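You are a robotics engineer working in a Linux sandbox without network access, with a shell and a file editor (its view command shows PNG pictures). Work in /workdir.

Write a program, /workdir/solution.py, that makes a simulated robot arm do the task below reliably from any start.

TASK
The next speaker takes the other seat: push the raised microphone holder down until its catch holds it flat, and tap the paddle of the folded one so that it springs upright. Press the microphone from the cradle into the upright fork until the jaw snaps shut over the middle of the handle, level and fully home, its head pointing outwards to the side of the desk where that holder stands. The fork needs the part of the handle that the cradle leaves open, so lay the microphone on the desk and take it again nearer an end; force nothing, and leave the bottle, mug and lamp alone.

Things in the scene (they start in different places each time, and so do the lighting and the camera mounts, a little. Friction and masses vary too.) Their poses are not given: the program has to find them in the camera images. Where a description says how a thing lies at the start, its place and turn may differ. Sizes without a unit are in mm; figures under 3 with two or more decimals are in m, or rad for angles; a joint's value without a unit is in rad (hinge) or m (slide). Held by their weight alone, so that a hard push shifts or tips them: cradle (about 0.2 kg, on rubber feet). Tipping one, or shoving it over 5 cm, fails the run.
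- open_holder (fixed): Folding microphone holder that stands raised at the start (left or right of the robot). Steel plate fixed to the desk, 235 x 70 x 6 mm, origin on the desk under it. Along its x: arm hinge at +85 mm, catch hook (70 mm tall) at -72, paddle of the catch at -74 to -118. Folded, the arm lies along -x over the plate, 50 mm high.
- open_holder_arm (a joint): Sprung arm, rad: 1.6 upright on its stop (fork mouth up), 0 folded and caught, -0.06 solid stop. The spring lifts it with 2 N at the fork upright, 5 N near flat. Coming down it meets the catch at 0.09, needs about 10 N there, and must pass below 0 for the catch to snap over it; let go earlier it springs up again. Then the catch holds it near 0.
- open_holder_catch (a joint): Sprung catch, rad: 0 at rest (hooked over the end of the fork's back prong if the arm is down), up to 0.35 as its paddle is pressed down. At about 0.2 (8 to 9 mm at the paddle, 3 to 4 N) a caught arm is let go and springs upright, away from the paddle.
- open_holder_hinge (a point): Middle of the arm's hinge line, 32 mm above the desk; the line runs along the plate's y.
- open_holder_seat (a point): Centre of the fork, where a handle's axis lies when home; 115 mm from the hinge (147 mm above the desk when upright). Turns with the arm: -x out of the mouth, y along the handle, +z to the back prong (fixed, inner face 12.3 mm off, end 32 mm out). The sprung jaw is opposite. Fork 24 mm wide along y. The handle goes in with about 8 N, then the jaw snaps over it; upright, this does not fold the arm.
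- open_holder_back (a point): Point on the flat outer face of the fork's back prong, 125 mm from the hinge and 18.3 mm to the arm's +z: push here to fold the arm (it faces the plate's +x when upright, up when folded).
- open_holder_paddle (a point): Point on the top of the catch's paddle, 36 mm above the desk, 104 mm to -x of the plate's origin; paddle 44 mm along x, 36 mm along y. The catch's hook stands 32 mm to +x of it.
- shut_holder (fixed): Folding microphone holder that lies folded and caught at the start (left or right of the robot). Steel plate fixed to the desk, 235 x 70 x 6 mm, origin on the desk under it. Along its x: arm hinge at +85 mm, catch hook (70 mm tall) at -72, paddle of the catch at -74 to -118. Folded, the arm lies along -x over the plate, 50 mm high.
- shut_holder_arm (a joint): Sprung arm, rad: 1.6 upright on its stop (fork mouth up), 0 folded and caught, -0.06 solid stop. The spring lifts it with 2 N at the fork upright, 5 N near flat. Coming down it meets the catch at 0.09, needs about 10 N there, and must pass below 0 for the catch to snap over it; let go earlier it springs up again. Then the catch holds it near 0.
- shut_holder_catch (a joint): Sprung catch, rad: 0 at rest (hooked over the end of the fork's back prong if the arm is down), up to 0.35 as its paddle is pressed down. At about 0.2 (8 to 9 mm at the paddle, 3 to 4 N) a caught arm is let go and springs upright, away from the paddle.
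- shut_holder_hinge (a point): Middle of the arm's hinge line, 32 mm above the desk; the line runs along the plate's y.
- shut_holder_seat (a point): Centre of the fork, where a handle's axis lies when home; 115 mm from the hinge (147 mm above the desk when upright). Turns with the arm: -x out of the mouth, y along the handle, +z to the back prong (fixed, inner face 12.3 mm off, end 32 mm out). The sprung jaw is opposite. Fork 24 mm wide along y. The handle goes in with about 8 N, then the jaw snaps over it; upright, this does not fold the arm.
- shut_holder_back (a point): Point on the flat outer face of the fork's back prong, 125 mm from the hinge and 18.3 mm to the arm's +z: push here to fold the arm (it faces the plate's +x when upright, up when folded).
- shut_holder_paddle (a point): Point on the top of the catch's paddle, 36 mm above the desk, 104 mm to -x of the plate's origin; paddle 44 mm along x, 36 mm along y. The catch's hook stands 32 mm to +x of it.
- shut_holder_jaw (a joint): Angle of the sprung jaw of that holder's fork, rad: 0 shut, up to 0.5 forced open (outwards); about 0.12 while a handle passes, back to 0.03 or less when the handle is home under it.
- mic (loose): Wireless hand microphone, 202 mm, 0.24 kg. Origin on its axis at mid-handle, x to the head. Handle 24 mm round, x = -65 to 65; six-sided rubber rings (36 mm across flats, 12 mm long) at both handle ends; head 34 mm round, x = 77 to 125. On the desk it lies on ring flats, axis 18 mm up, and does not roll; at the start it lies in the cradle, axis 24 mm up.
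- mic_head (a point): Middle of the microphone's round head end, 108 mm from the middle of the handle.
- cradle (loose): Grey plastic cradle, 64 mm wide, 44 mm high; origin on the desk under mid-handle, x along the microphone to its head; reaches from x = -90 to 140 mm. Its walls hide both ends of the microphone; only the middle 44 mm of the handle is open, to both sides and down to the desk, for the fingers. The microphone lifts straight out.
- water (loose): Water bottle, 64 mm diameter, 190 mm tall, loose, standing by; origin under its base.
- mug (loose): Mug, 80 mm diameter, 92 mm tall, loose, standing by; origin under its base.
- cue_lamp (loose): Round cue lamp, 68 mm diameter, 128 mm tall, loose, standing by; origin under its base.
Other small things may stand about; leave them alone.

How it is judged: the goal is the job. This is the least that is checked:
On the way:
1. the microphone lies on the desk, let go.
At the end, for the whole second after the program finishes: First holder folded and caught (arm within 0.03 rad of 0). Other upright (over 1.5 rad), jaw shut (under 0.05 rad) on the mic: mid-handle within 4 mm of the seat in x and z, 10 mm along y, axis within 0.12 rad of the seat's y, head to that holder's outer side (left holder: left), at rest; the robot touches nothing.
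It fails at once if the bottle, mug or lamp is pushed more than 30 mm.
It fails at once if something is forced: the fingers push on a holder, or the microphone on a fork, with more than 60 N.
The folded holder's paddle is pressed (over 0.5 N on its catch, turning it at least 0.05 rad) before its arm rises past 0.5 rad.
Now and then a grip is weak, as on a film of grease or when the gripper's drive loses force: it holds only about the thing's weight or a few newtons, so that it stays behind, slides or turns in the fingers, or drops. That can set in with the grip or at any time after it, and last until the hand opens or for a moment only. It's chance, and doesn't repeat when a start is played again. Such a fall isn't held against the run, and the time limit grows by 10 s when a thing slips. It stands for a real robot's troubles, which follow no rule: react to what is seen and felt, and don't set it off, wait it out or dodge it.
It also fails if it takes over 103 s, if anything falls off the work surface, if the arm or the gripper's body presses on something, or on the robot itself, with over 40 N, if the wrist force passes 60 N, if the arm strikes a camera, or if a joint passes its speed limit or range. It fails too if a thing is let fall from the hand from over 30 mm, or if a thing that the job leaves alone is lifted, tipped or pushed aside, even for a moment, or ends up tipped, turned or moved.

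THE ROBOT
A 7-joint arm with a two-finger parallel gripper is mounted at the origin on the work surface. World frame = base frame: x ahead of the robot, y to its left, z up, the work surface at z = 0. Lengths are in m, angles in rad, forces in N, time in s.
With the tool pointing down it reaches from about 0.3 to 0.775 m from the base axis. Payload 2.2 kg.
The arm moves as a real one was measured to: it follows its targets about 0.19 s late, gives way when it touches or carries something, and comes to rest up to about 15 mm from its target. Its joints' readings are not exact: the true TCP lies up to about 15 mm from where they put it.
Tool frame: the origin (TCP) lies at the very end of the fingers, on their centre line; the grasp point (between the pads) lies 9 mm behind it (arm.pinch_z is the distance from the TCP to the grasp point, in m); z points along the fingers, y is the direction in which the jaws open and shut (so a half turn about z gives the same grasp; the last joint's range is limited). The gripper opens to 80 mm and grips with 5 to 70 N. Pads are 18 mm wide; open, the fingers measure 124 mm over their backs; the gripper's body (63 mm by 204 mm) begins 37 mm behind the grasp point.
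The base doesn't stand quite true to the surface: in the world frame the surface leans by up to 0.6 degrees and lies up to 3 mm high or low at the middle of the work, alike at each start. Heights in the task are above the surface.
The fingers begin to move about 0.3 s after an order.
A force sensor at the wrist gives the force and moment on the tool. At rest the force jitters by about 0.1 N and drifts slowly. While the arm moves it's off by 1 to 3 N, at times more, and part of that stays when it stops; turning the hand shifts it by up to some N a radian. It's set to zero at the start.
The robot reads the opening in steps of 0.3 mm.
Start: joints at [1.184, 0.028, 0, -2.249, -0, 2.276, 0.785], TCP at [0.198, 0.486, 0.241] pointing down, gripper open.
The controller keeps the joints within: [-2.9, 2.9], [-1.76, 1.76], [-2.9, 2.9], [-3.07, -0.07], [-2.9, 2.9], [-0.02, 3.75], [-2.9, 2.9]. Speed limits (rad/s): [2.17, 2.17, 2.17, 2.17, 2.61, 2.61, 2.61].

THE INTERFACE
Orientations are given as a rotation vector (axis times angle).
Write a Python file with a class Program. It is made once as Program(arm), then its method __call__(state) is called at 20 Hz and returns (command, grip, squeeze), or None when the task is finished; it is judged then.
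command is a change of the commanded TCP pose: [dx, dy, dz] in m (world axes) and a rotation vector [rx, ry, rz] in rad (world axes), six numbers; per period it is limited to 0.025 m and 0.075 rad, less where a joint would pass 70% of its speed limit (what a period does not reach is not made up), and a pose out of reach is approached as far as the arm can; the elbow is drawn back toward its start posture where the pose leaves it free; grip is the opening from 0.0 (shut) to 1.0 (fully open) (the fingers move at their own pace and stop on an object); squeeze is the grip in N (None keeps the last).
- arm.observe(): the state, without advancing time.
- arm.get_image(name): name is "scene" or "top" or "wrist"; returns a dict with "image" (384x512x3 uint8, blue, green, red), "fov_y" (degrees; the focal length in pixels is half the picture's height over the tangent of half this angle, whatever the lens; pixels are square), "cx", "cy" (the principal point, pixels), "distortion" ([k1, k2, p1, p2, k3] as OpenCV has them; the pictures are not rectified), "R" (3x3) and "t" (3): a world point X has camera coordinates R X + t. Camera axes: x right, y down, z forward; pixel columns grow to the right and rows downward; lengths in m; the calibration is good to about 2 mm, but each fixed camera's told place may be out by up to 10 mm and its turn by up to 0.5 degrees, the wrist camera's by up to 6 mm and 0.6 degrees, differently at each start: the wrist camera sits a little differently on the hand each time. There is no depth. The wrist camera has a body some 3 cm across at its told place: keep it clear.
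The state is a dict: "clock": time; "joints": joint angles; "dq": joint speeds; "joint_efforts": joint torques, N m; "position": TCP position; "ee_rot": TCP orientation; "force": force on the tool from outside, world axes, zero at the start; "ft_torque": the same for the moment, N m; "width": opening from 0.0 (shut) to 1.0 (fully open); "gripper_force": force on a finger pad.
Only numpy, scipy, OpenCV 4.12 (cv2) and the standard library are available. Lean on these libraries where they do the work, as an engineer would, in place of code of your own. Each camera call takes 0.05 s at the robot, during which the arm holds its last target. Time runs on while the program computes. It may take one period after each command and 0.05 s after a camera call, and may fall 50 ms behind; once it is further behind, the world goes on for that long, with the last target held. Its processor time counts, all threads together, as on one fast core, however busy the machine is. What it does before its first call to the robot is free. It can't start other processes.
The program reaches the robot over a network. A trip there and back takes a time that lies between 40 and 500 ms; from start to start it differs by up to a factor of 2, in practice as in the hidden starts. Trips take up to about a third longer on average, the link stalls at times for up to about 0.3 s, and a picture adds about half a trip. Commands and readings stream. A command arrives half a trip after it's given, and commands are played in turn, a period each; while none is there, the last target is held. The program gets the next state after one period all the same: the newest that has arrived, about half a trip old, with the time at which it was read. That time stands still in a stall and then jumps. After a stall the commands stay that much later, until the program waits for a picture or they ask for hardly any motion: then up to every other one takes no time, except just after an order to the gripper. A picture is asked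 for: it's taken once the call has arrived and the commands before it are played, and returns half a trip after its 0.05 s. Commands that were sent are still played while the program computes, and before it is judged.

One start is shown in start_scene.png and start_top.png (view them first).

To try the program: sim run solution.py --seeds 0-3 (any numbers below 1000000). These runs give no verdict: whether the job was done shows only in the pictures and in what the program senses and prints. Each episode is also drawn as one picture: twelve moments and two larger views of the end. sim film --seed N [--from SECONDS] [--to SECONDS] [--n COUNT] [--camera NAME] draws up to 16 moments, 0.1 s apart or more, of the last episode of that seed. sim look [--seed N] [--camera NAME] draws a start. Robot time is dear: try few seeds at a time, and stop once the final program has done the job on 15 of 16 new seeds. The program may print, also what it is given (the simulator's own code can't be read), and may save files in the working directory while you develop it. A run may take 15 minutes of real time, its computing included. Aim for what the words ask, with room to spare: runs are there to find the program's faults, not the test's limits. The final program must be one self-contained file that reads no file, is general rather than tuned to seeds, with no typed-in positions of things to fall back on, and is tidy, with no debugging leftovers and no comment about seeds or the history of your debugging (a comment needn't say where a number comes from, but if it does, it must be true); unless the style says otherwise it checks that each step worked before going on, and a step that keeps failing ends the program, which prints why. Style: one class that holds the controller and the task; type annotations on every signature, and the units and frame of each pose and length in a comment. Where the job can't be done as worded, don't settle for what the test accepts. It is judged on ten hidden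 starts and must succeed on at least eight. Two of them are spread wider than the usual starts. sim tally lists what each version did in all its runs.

View /workdir/start_scene.png

View /workdir/start_top.png

```bash
cd /workdir; ls -la; sim --help; sim run --help; sim look --help; sim film --help; nproc; python3 -V
```

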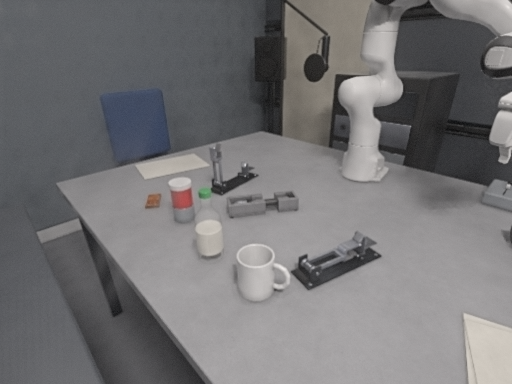

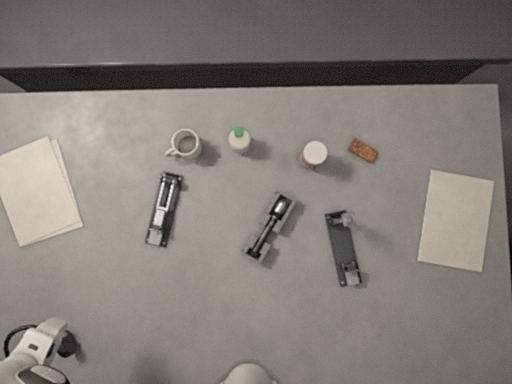

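```text
total 488
drwxr-xr-x  3 agent agent   4096 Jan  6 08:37 .
drwxr-xr-x 23 root  root    4096 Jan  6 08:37 ..
drwxr-xr-x  2 agent agent   4096 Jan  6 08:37 pics
-rw-r--r--  1 agent agent 234929 Jan  1  1970 start_scene.png
-rw-r--r--  1 agent agent 246567 Jan  1  1970 start_top.png
usage: sim [-h] {run,look,film,tally} ...

positional arguments:
  {run,look,film,tally}

options:
  -h, --help            show this help message and exit
usage: sim run [-h] [--seeds SEEDS] [--film] program

positional arguments:
  program

options:
  -h, --help     show this help message and exit
  --seeds SEEDS
  --film
usage: sim look [-h] [--seed SEED] [--camera CAMERA]

options:
  -h, --help       show this help message and exit
  --seed SEED
  --camera CAMERA
usage: sim film [-h] [--seed SEED] [--from START] [--to STOP] [--n N]
                [--camera CAMERA]

options:
  -h, --help       show this help message and exit
  --seed SEED
  --from START
  --to STOP
  --n N
  --camera CAMERA
4
Python 3.13.15
```

```bash
cd /workdir; for s in 0 1 2 3 4 5 6 7; do sim look --seed $s --camera top; done; sim look --seed 0 --camera wrist; sim look --seed 0; ls pics; sim tally; python3 -c "import cv2,scipy,numpy;print(cv2.__version__,scipy.__version__,numpy.__version__)"; pip list 2>/dev/null
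```

```text
picture: /workdir/pics/look_1.png
picture: /workdir/pics/look_2.png
picture: /workdir/pics/look_3.png
picture: /workdir/pics/look_4.png
picture: /workdir/pics/look_5.png
picture: /workdir/pics/look_6.png
picture: /workdir/pics/look_7.png
picture: /workdir/pics/look_8.png
picture: /workdir/pics/look_9.png
picture: /workdir/pics/look_10.png
look_1.png
look_10.png
look_2.png
look_3.png
look_4.png
look_5.png
look_6.png
look_7.png
look_8.png
look_9.png
no runs yet
4.12.0 1.16.1 2.3.5
```

```bash
cd /workdir; python3 -c "
import cv2,numpy as np
im=[cv2.imread(f'pics/look_{i}.png') for i in range(1,11)]
print([i.shape for i in im])
cv2.imwrite('m.png',np.vstack([np.hstack(im[0:3]),np.hstack(im[3:6]),np.hstack(im[6:9])]))"
```

View /workdir/m.png

```text
[(384, 512, 3), (384, 512, 3), (384, 512, 3), (384, 512, 3), (384, 512, 3), (384, 512, 3), (384, 512, 3), (384, 512, 3), (384, 512, 3), (384, 512, 3)]
```

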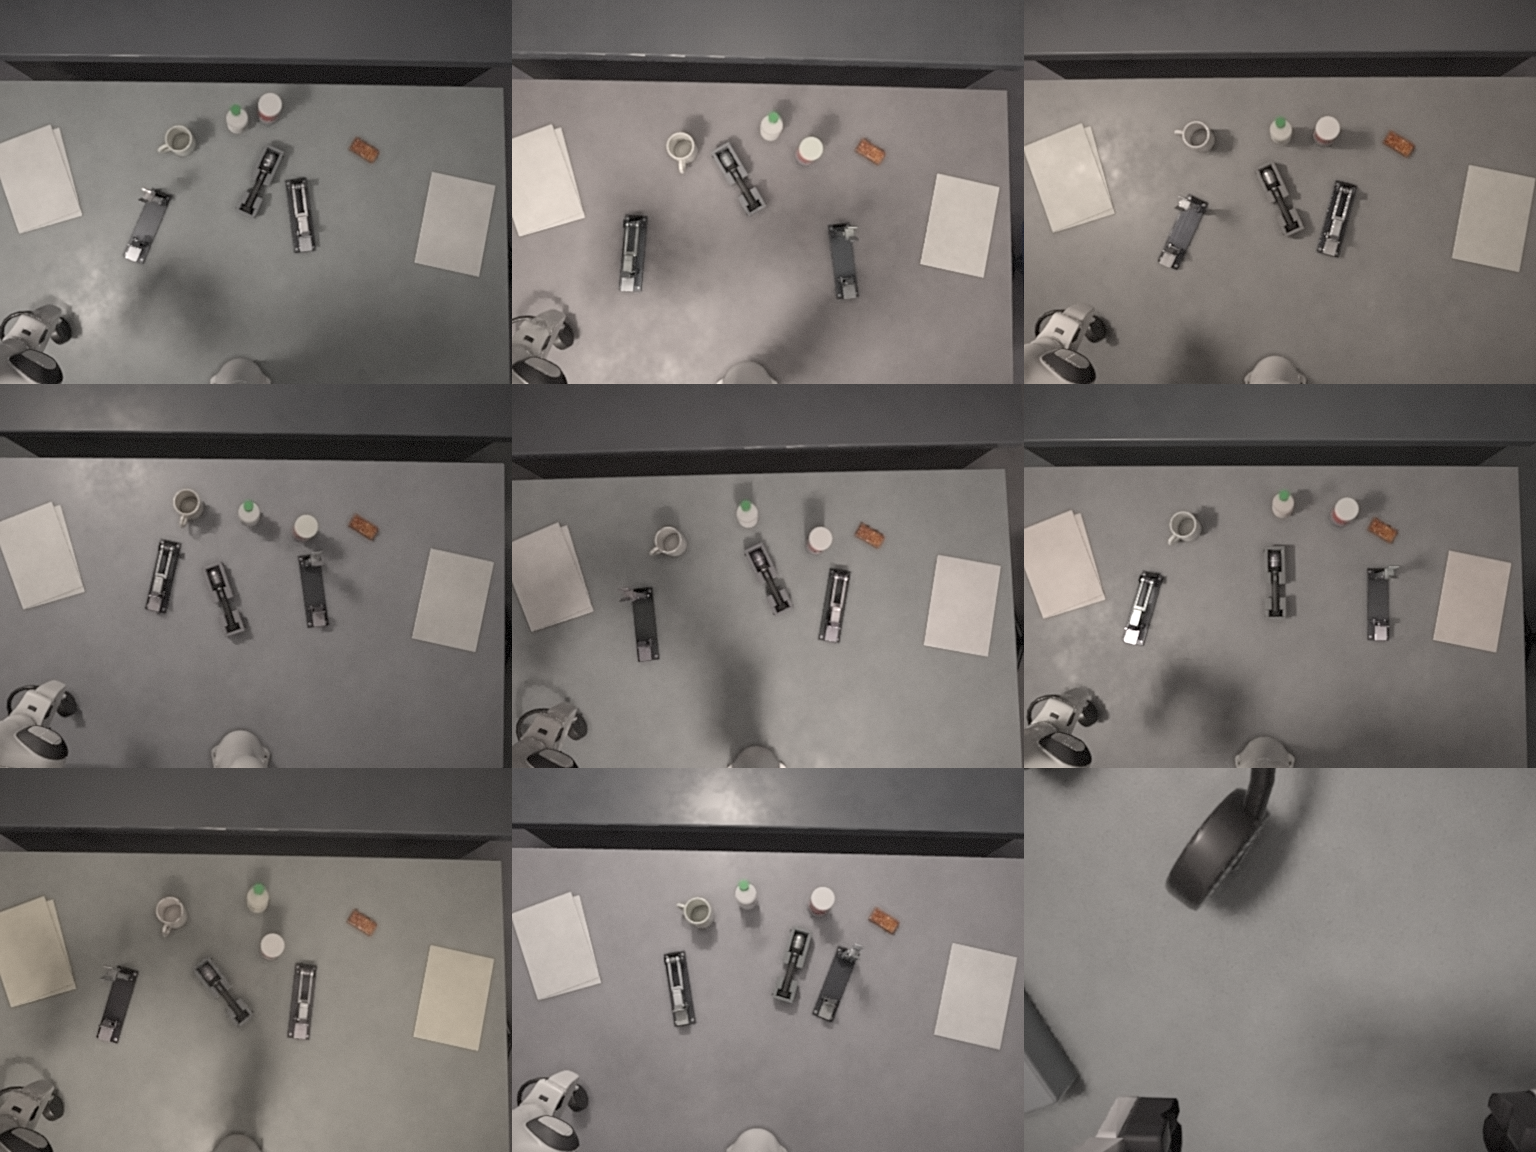

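```bash
cd /workdir; mkdir -p d; cat > ex1.py <<'E'
import numpy as np, pickle, time
from scipy.spatial.transform import Rotation as Rot
class Program:
    def __init__(s, arm):
        s.arm=arm; s.g=s.run(); s.log=[]; s.ims=[]
        s.st=arm.observe(); s.p=np.array(s.st['position']); s.R=Rot.from_rotvec(s.st['ee_rot']); s.grip=1.0
        print(s.st, arm.pinch_z, [a for a in dir(arm) if a[0]!='_'])
    def __call__(s, st):
        s.st=st; s.log.append((dict(st), s.p.copy(), s.R.as_rotvec()))
        return next(s.g,None)
    def move(s,p,R,T):
        p0=s.p.copy(); R0=s.R; n=int(T*20); rv=(R*R0.inv()).as_rotvec()
        for i in range(1,n+1):
            u=i/n; u=u*u*(3-2*u)
            q=p0+(np.array(p)-p0)*u; Q=Rot.from_rotvec(rv*u)*R0
            c=np.r_[q-s.p,(Q*s.R.inv()).as_rotvec()]; s.p=q; s.R=Q
            yield c,s.grip,None
    def wait(s,T):
        for i in range(int(T*20)): yield np.zeros(6),s.grip,None
    def snap(s,n):
        t0=s.st['clock']
        im=s.arm.get_image(n); st=s.arm.observe(); s.ims.append((n,im,st,s.p.copy())); print(n,t0,st['clock'],np.round(st['position']-s.p,4),np.round((Rot.from_rotvec(st['ee_rot'])*s.R.inv()).as_rotvec(),4),np.round(st['force'],2))
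    def run(s):
        for n in ('top','scene','wrist'): s.snap(n)
        D=lambda y: Rot.from_euler('z',y)*Rot.from_euler('x',np.pi)
        for p,y in [((.38,.3,.27),0),((.40,.3,.18),0),((.36,.3,.10),0),((.40,.3,.27),0),((.45,0,.25),0),((.45,0,.14),0),((.4,-.16,.25),0),((.4,-.16,.14),0),((.4,-.16,.2),1.2),((.4,.3,.25),-1.2)]:
            yield from s.move(p,D(y),2.5)
            yield from s.wait(1.0)
            s.snap('wrist')
        s.grip=0.0
        yield from s.wait(1.5)
        s.snap('wrist');s.snap('top');s.snap('scene')
        pickle.dump((s.ims,s.log),open('d/ex1.pkl','wb'))
E
sim run ex1.py --seeds 0
```

```text
seed 0: ran (42.4 s, 0.1 s of it while the program computed)
  peaks (forces smoothed over 0.04 s; joint_speed as a share of its limit): {'wrist_N': 0.66, 'joint_speed': 0.7}
  printed:
    {'clock': 0.0, 'joints': array([ 1.18389667e+00,  2.66501138e-02, -1.19881387e-03, -2.24812228e+00,
           -3.16720952e-07,  2.27646237e+00,  7.85406406e-01]), 'dq': array([-0.00281448, -0.00111002, -0.00221717, -0.00057891,  0.00147491,
            0.00482911,  0.0004826 ]), 'joint_efforts': array([  0.38873899, -28.95889566,   0.48260554,  20.62860948,
             0.46150487,   2.19606637,  -0.05377168]), 'position': array([0.19881903, 0.4863005 , 0.24198072]), 'ee_rot': array([-2.60736403e+00, -1.75085729e+00, -2.23138003e-03]), 'force': array([0., 0., 0.]), 'ft_torque': array([-0.00190081, -0.00122952, -0.00285913]), 'gripper_force': 0.0, 'width': 0.9994285714285716} 0.0088 ['PlanningError', 'get_image', 'observe', 'pinch_z']
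    top 0.0 0.175 [0. 0. 0.] [ 0. -0.  0.] [0.01 0.08 0.1 ]
    scene 0.0 0.3917 [ 0.  0. -0.] [ 0. -0.  0.] [0.03 0.01 0.  ]
    wrist 0.0 0.6083 [ 0. -0. -0.] [ 0.  0. -0.] [0.11 0.04 0.24]
    wrist 4.1167 4.35 [ 0.0043  0.0027 -0.0051] [ 0.0136 -0.0024  0.0117] [ 0.8  -0.9  -0.08]
    wrist 7.85 8.0917 [-0.0002 -0.0023  0.0025] [-0.015   0.0077 -0.0081] [ 0.98 -0.7   0.  ]
    wrist 11.5917 11.85 [ 0.0036 -0.0045  0.0026] [-0.0127  0.0095  0.0149] [ 0.83 -0.92  0.16]
    wrist 15.3417 15.5917 [ 0.0024  0.0023 -0.0054] [ 0.0045 -0.0116 -0.0087] [ 0.73 -1.15 -0.07]
    wrist 19.075 19.3667 [-0.0003 -0.0006  0.0033] [-0.0075  0.0135 -0.0072] [ 0.82 -1.03 -0.23]
    wrist 22.8667 23.275 [ 0.0001 -0.0015  0.0024] [-0.0138  0.0137 -0.0024] [ 1.   -0.67 -0.18]
    wrist 26.775 27.2083 [ 0.0043 -0.0004 -0.0053] [-0.0049 -0.0117 -0.0082] [ 0.68 -1.01 -0.23]
    wrist 30.7083 31.1417 [-0.0001 -0.0009  0.0025] [-0.0083  0.0168 -0.0016] [ 1.12 -0.75  0.13]
    wrist 34.6417 35.025 [ 0.0028 -0.0027 -0.0057] [-0.0157 -0.0098 -0.0061] [0.16 0.12 0.03]
    wrist 38.5167 38.75 [ 0.     -0.0092 -0.0021] [ 0.0192 -0.008   0.0453] [ 0.71 -2.19 -0.26]
    wrist 40.25 40.5 [-0.0003 -0.0089 -0.002 ] [ 0.0209 -0.0062  0.0456] [ 0.51 -2.09 -0.07]
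    top 40.25 40.725 [-0.0004 -0.0087 -0.002 ] [ 0.021  -0.0061  0.0457] [ 0.52 -1.89  0.01]
    scene 40.25 40.9333 [-0.0004 -0.0088 -0.002 ] [ 0.021  -0.0061  0.0457] [ 0.51 -1.92  0.08]
seed 0 drawn, picture: /workdir/pics/film_1_0.png
1 run
```

```bash
cd /workdir; cat > v.py <<'E'
import pickle,cv2,numpy as np
from scipy.spatial.transform import Rotation as Rot
np.set_printoptions(precision=4,suppress=True,linewidth=150)
ims,log=pickle.load(open('d/ex1.pkl','rb'))
for n,im,st,p in ims:
    R=np.array(im['R']);t=np.array(im['t']);C=-R.T@t
    if n=='wrist':
        E=Rot.from_rotvec(st['ee_rot']).as_matrix()
        print(n,E.T@(C-st['position']),Rot.from_matrix(E.T@R.T).as_rotvec(), st['joints'])
    else: print(n,C,R)
    if st['clock']<1: print({k:v for k,v in im.items() if k!='image'})
w=[im['image'] for n,im,_,_ in ims if n=='wrist']
cv2.imwrite('m.png',np.vstack([np.hstack(w[i:i+3]) for i in (0,3,6,9)]))
E
python3 v.py
```

View /workdir/m.png

View /workdir/pics/film_1_0.png

```text
top [ 0.5077 -0.0273  1.2706] [[ 0.0083 -1.     -0.0014]
 [-0.9978 -0.0082 -0.0655]
 [ 0.0655  0.002  -0.9978]]
{'fov_y': 51.90871546412735, 'cx': 250.97772511063056, 'cy': 192.7281276506159, 'distortion': array([-0.0174,  0.    ,  0.    ,  0.    ,  0.    ]), 'R': array([[ 0.0083, -1.    , -0.0014],
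       [-0.9978, -0.0082, -0.0655],
       [ 0.0655,  0.002 , -0.9978]]), 't': array([-0.0297,  0.5896,  1.2346])}
scene [1.0893 0.5074 0.5025] [[-0.7223  0.6915  0.0047]
 [ 0.3188  0.339  -0.8851]
 [-0.6137 -0.6378 -0.4654]]
{'fov_y': 66.97588819045528, 'cx': 256.19931291696037, 'cy': 195.06208002800753, 'distortion': array([-0.0141,  0.    ,  0.    ,  0.    ,  0.    ]), 'R': array([[-0.7223,  0.6915,  0.0047],
       [ 0.3188,  0.339 , -0.8851],
       [-0.6137, -0.6378, -0.4654]]), 't': array([ 0.4336, -0.0745,  1.2259])}
wrist [ 0.0701 -0.0119 -0.0915] [-0.2642 -0.2623  1.5557] [ 1.1839  0.0266 -0.0012 -2.2481  0.      2.2765  0.7854]
{'fov_y': 48.054767311337116, 'cx': 256.59130626340686, 'cy': 193.50478214362633, 'distortion': array([-0.1002,  0.    ,  0.    ,  0.    ,  0.    ]), 'R': array([[ 0.9253, -0.3791,  0.0014],
       [-0.3586, -0.8741,  0.3276],
       [-0.123 , -0.3036, -0.9448]]), 't': array([0.0118, 0.4532, 0.5102])}
wrist [ 0.0701 -0.0119 -0.0914] [-0.2642 -0.2628  1.5556] [ 0.7893 -0.1136 -0.1234 -2.3516 -0.006   2.2492  1.444 ]
wrist [ 0.0701 -0.0119 -0.0915] [-0.2642 -0.2622  1.5557] [ 0.6942  0.0651 -0.0522 -2.3745 -0.006   2.4243  1.4401]
wrist [ 0.0701 -0.0119 -0.0915] [-0.2642 -0.2623  1.5557] [ 0.6898  0.1799 -0.0066 -2.4958 -0.006   2.6604  1.4592]
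wrist [ 0.0701 -0.0119 -0.0915] [-0.2642 -0.2623  1.5556] [ 0.6638 -0.0727 -0.0182 -2.3069 -0.006   2.2461  1.4434]
wrist [ 0.0701 -0.0119 -0.0915] [-0.263  -0.2636  1.5559] [ 0.1889 -0.2023 -0.1861 -2.4726 -0.0577  2.2593  0.8363]
wrist [ 0.0701 -0.0119 -0.0915] [-0.2643 -0.2623  1.5557] [ 0.0645  0.0335 -0.0648 -2.5545 -0.0217  2.5741  0.8058]
wrist [ 0.0702 -0.0119 -0.0914] [-0.2632 -0.2629  1.5559] [-0.2591 -0.244  -0.1186 -2.5493 -0.0395  2.3192  0.4459]
wrist [ 0.0701 -0.0119 -0.0915] [-0.2642 -0.2623  1.5557] [-0.3344 -0.0141 -0.0458 -2.617  -0.0279  2.5902  0.4306]
wrist [ 0.0701 -0.0119 -0.0915] [-0.2642 -0.2623  1.5558] [-0.3382 -0.1435 -0.044  -2.6007 -0.0278  2.4721 -0.7686]
wrist [ 0.0701 -0.0119 -0.0915] [-0.2639 -0.2622  1.5557] [ 0.123  -0.0862  0.4992 -2.3591  0.0705  2.2996  2.5146]
wrist [ 0.0702 -0.0119 -0.0915] [-0.264  -0.2623  1.5557] [ 0.3342 -0.0792  0.2895 -2.3592  0.0487  2.2996  2.5308]
top [ 0.5077 -0.0273  1.2706] [[ 0.0083 -1.     -0.0014]
 [-0.9978 -0.0082 -0.0655]
 [ 0.0655  0.002  -0.9978]]
scene [1.0893 0.5074 0.5025] [[-0.7223  0.6915  0.0047]
 [ 0.3188  0.339  -0.8851]
 [-0.6137 -0.6378 -0.4654]]
```

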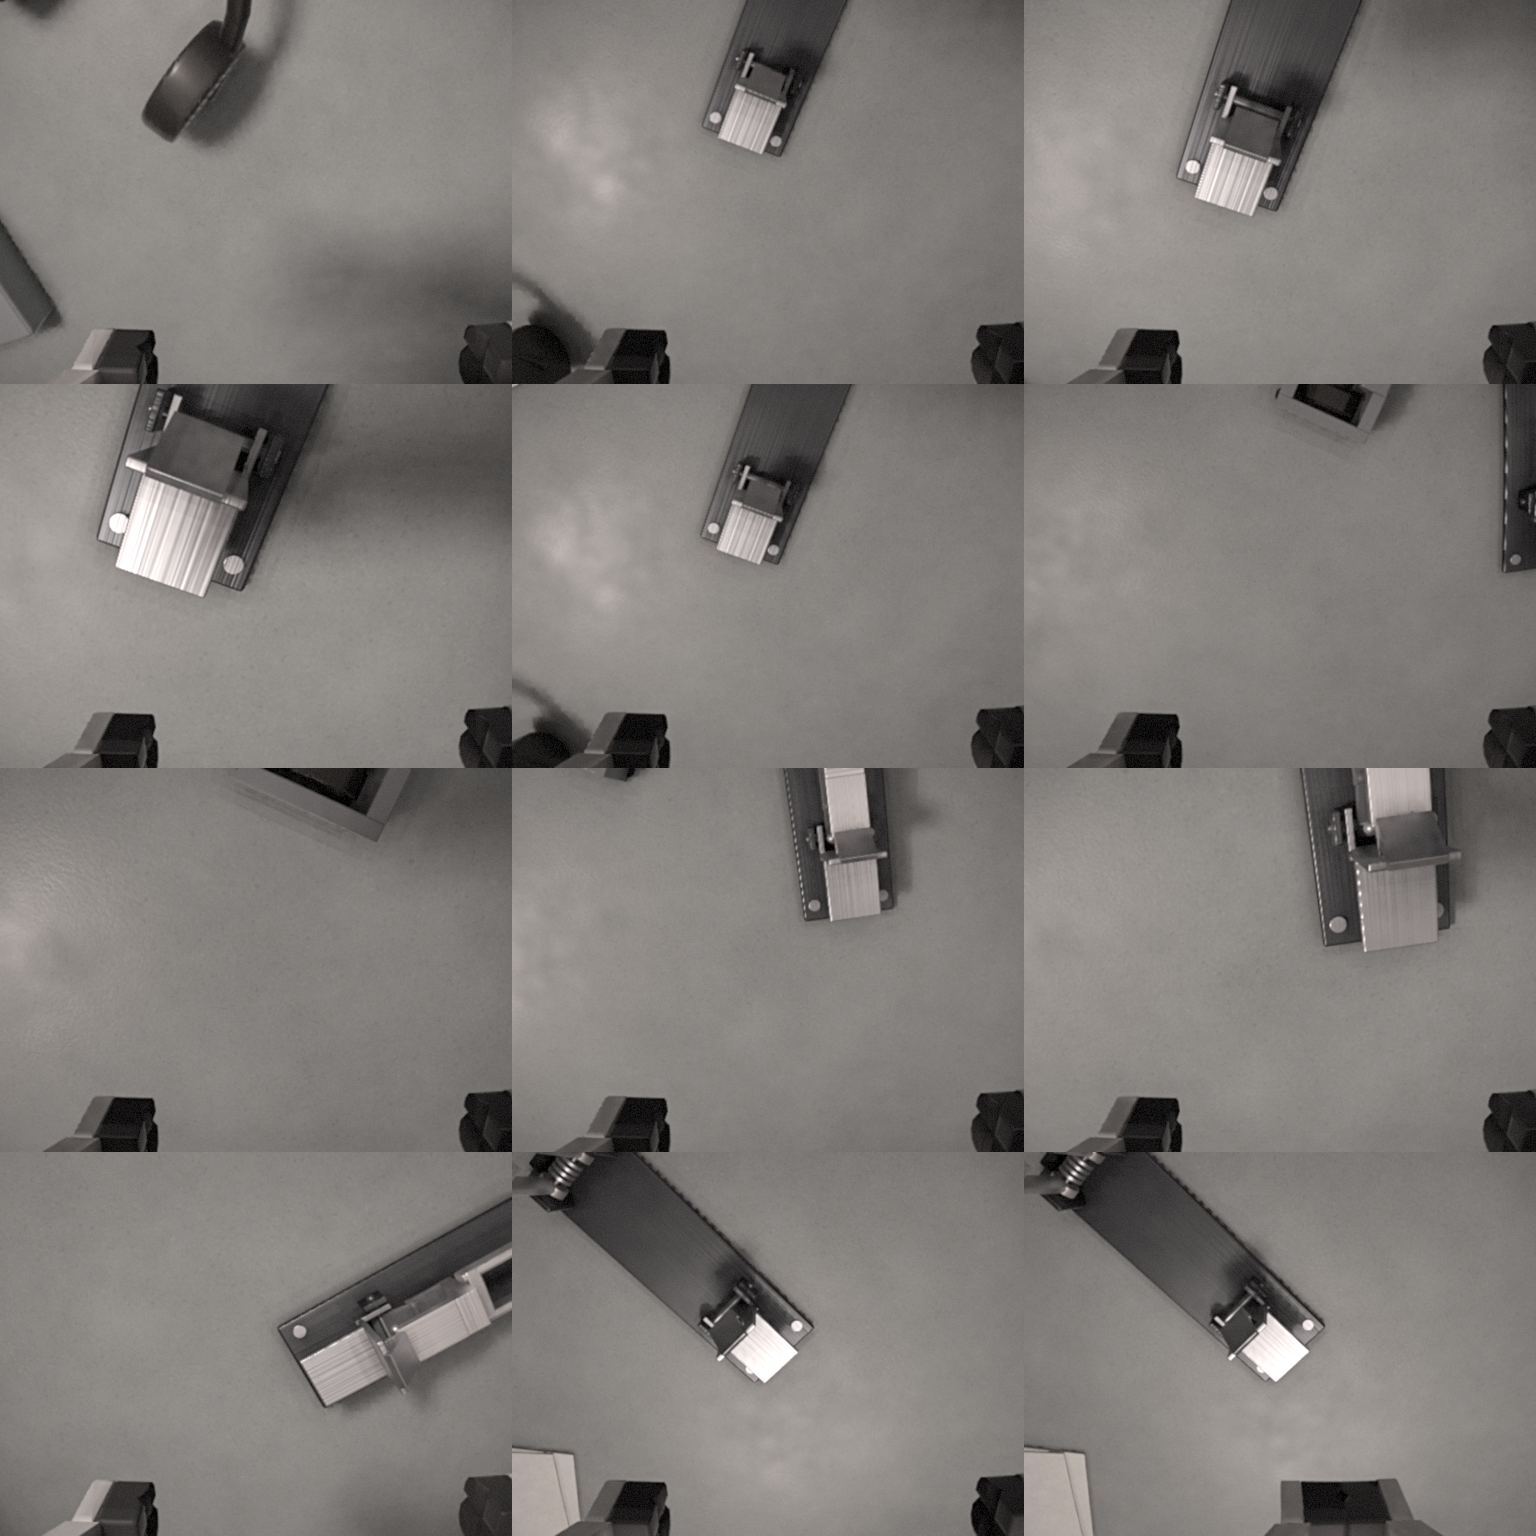

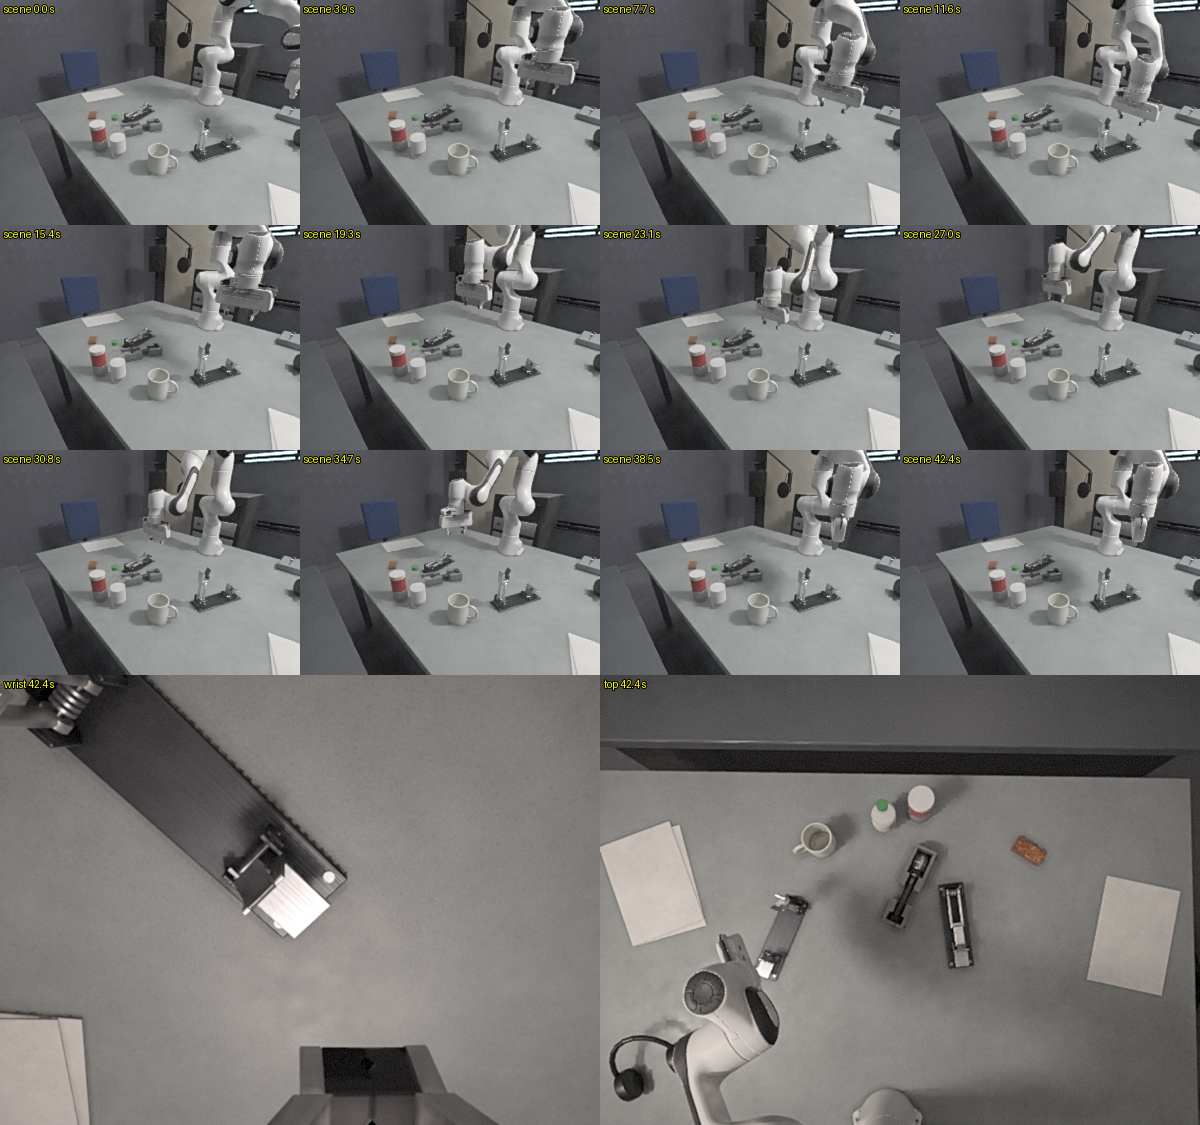

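```bash
cd /workdir; mkdir -p d/top; for s in $(seq 8 39); do f=$(sim look --seed $s --camera top | awk '{print $2}'); cp $f d/top/$s.png; done; for s in 0 1 2 3 4 5 6 7; do cp pics/look_$((s+1)).png d/top/$s.png; done
cat > g.py <<'E'
import pickle,cv2,numpy as np
from scipy.spatial.transform import Rotation as Rot
np.set_printoptions(precision=4,suppress=True,linewidth=170)
def K(im):
    f=192/np.tan(np.radians(im['fov_y'])/2); return np.array([[f,0,im['cx']],[0,f,im['cy']],[0,0,1]])
def proj(im,X):
    c=np.asarray(X,float).reshape(-1,3)@np.array(im['R']).T+im['t']; u=c[:,:2]/c[:,2:]; u=u*(1+im['distortion'][0]*(u**2).sum(1,keepdims=True)); k=K(im)
    return u*k[0,0]+k[:2,2]
def back(im,px,z):
    u=cv2.undistortPoints(np.array(px,float).reshape(-1,1,2),K(im),np.array(im['distortion'])).reshape(-1,2)
    R=np.array(im['R']);C=-R.T@im['t'];d=np.c_[u,np.ones(len(u))]@R
    return C+d*((z-C[2])/d[:,2:])
def rect(im,x0,x1,y0,y1,z,res):
    xs=np.arange(x1,x0,-res);ys=np.arange(y1,y0,-res);X,Y=np.meshgrid(xs,ys,indexing='ij')
    p=proj(im,np.c_[X.ravel(),Y.ravel(),np.full(X.size,z)]).reshape(*X.shape,2).astype(np.float32)
    return cv2.remap(im['image'],p,None,cv2.INTER_CUBIC)
E
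python3 -c "
from g import *
ims,log=pickle.load(open('d/ex1.pkl','rb'))
im=ims[0][1]
print(back(im,[[157,192],[137,255],[297,186],[304,245],[259,187],[270,156],[237,120],[270,106]],0.02))
o=[]
for s in range(8,38):
    im['image']=cv2.imread(f'd/top/{s}.png'); o.append(rect(im,.2,.95,-.5,.5,.006,.003))
cv2.imwrite('m.png',np.vstack([np.hstack(o[i:i+5]) for i in range(0,30,5)]))
"
```

View /workdir/m.png

```text
[[ 0.5896  0.2742  0.02  ]
 [ 0.3901  0.3328  0.02  ]
 [ 0.6124 -0.171   0.02  ]
 [ 0.4261 -0.1933  0.02  ]
 [ 0.6082 -0.0502  0.02  ]
 [ 0.7079 -0.0847  0.02  ]
 [ 0.824   0.0221  0.02  ]
 [ 0.8707 -0.0839  0.02  ]]
```

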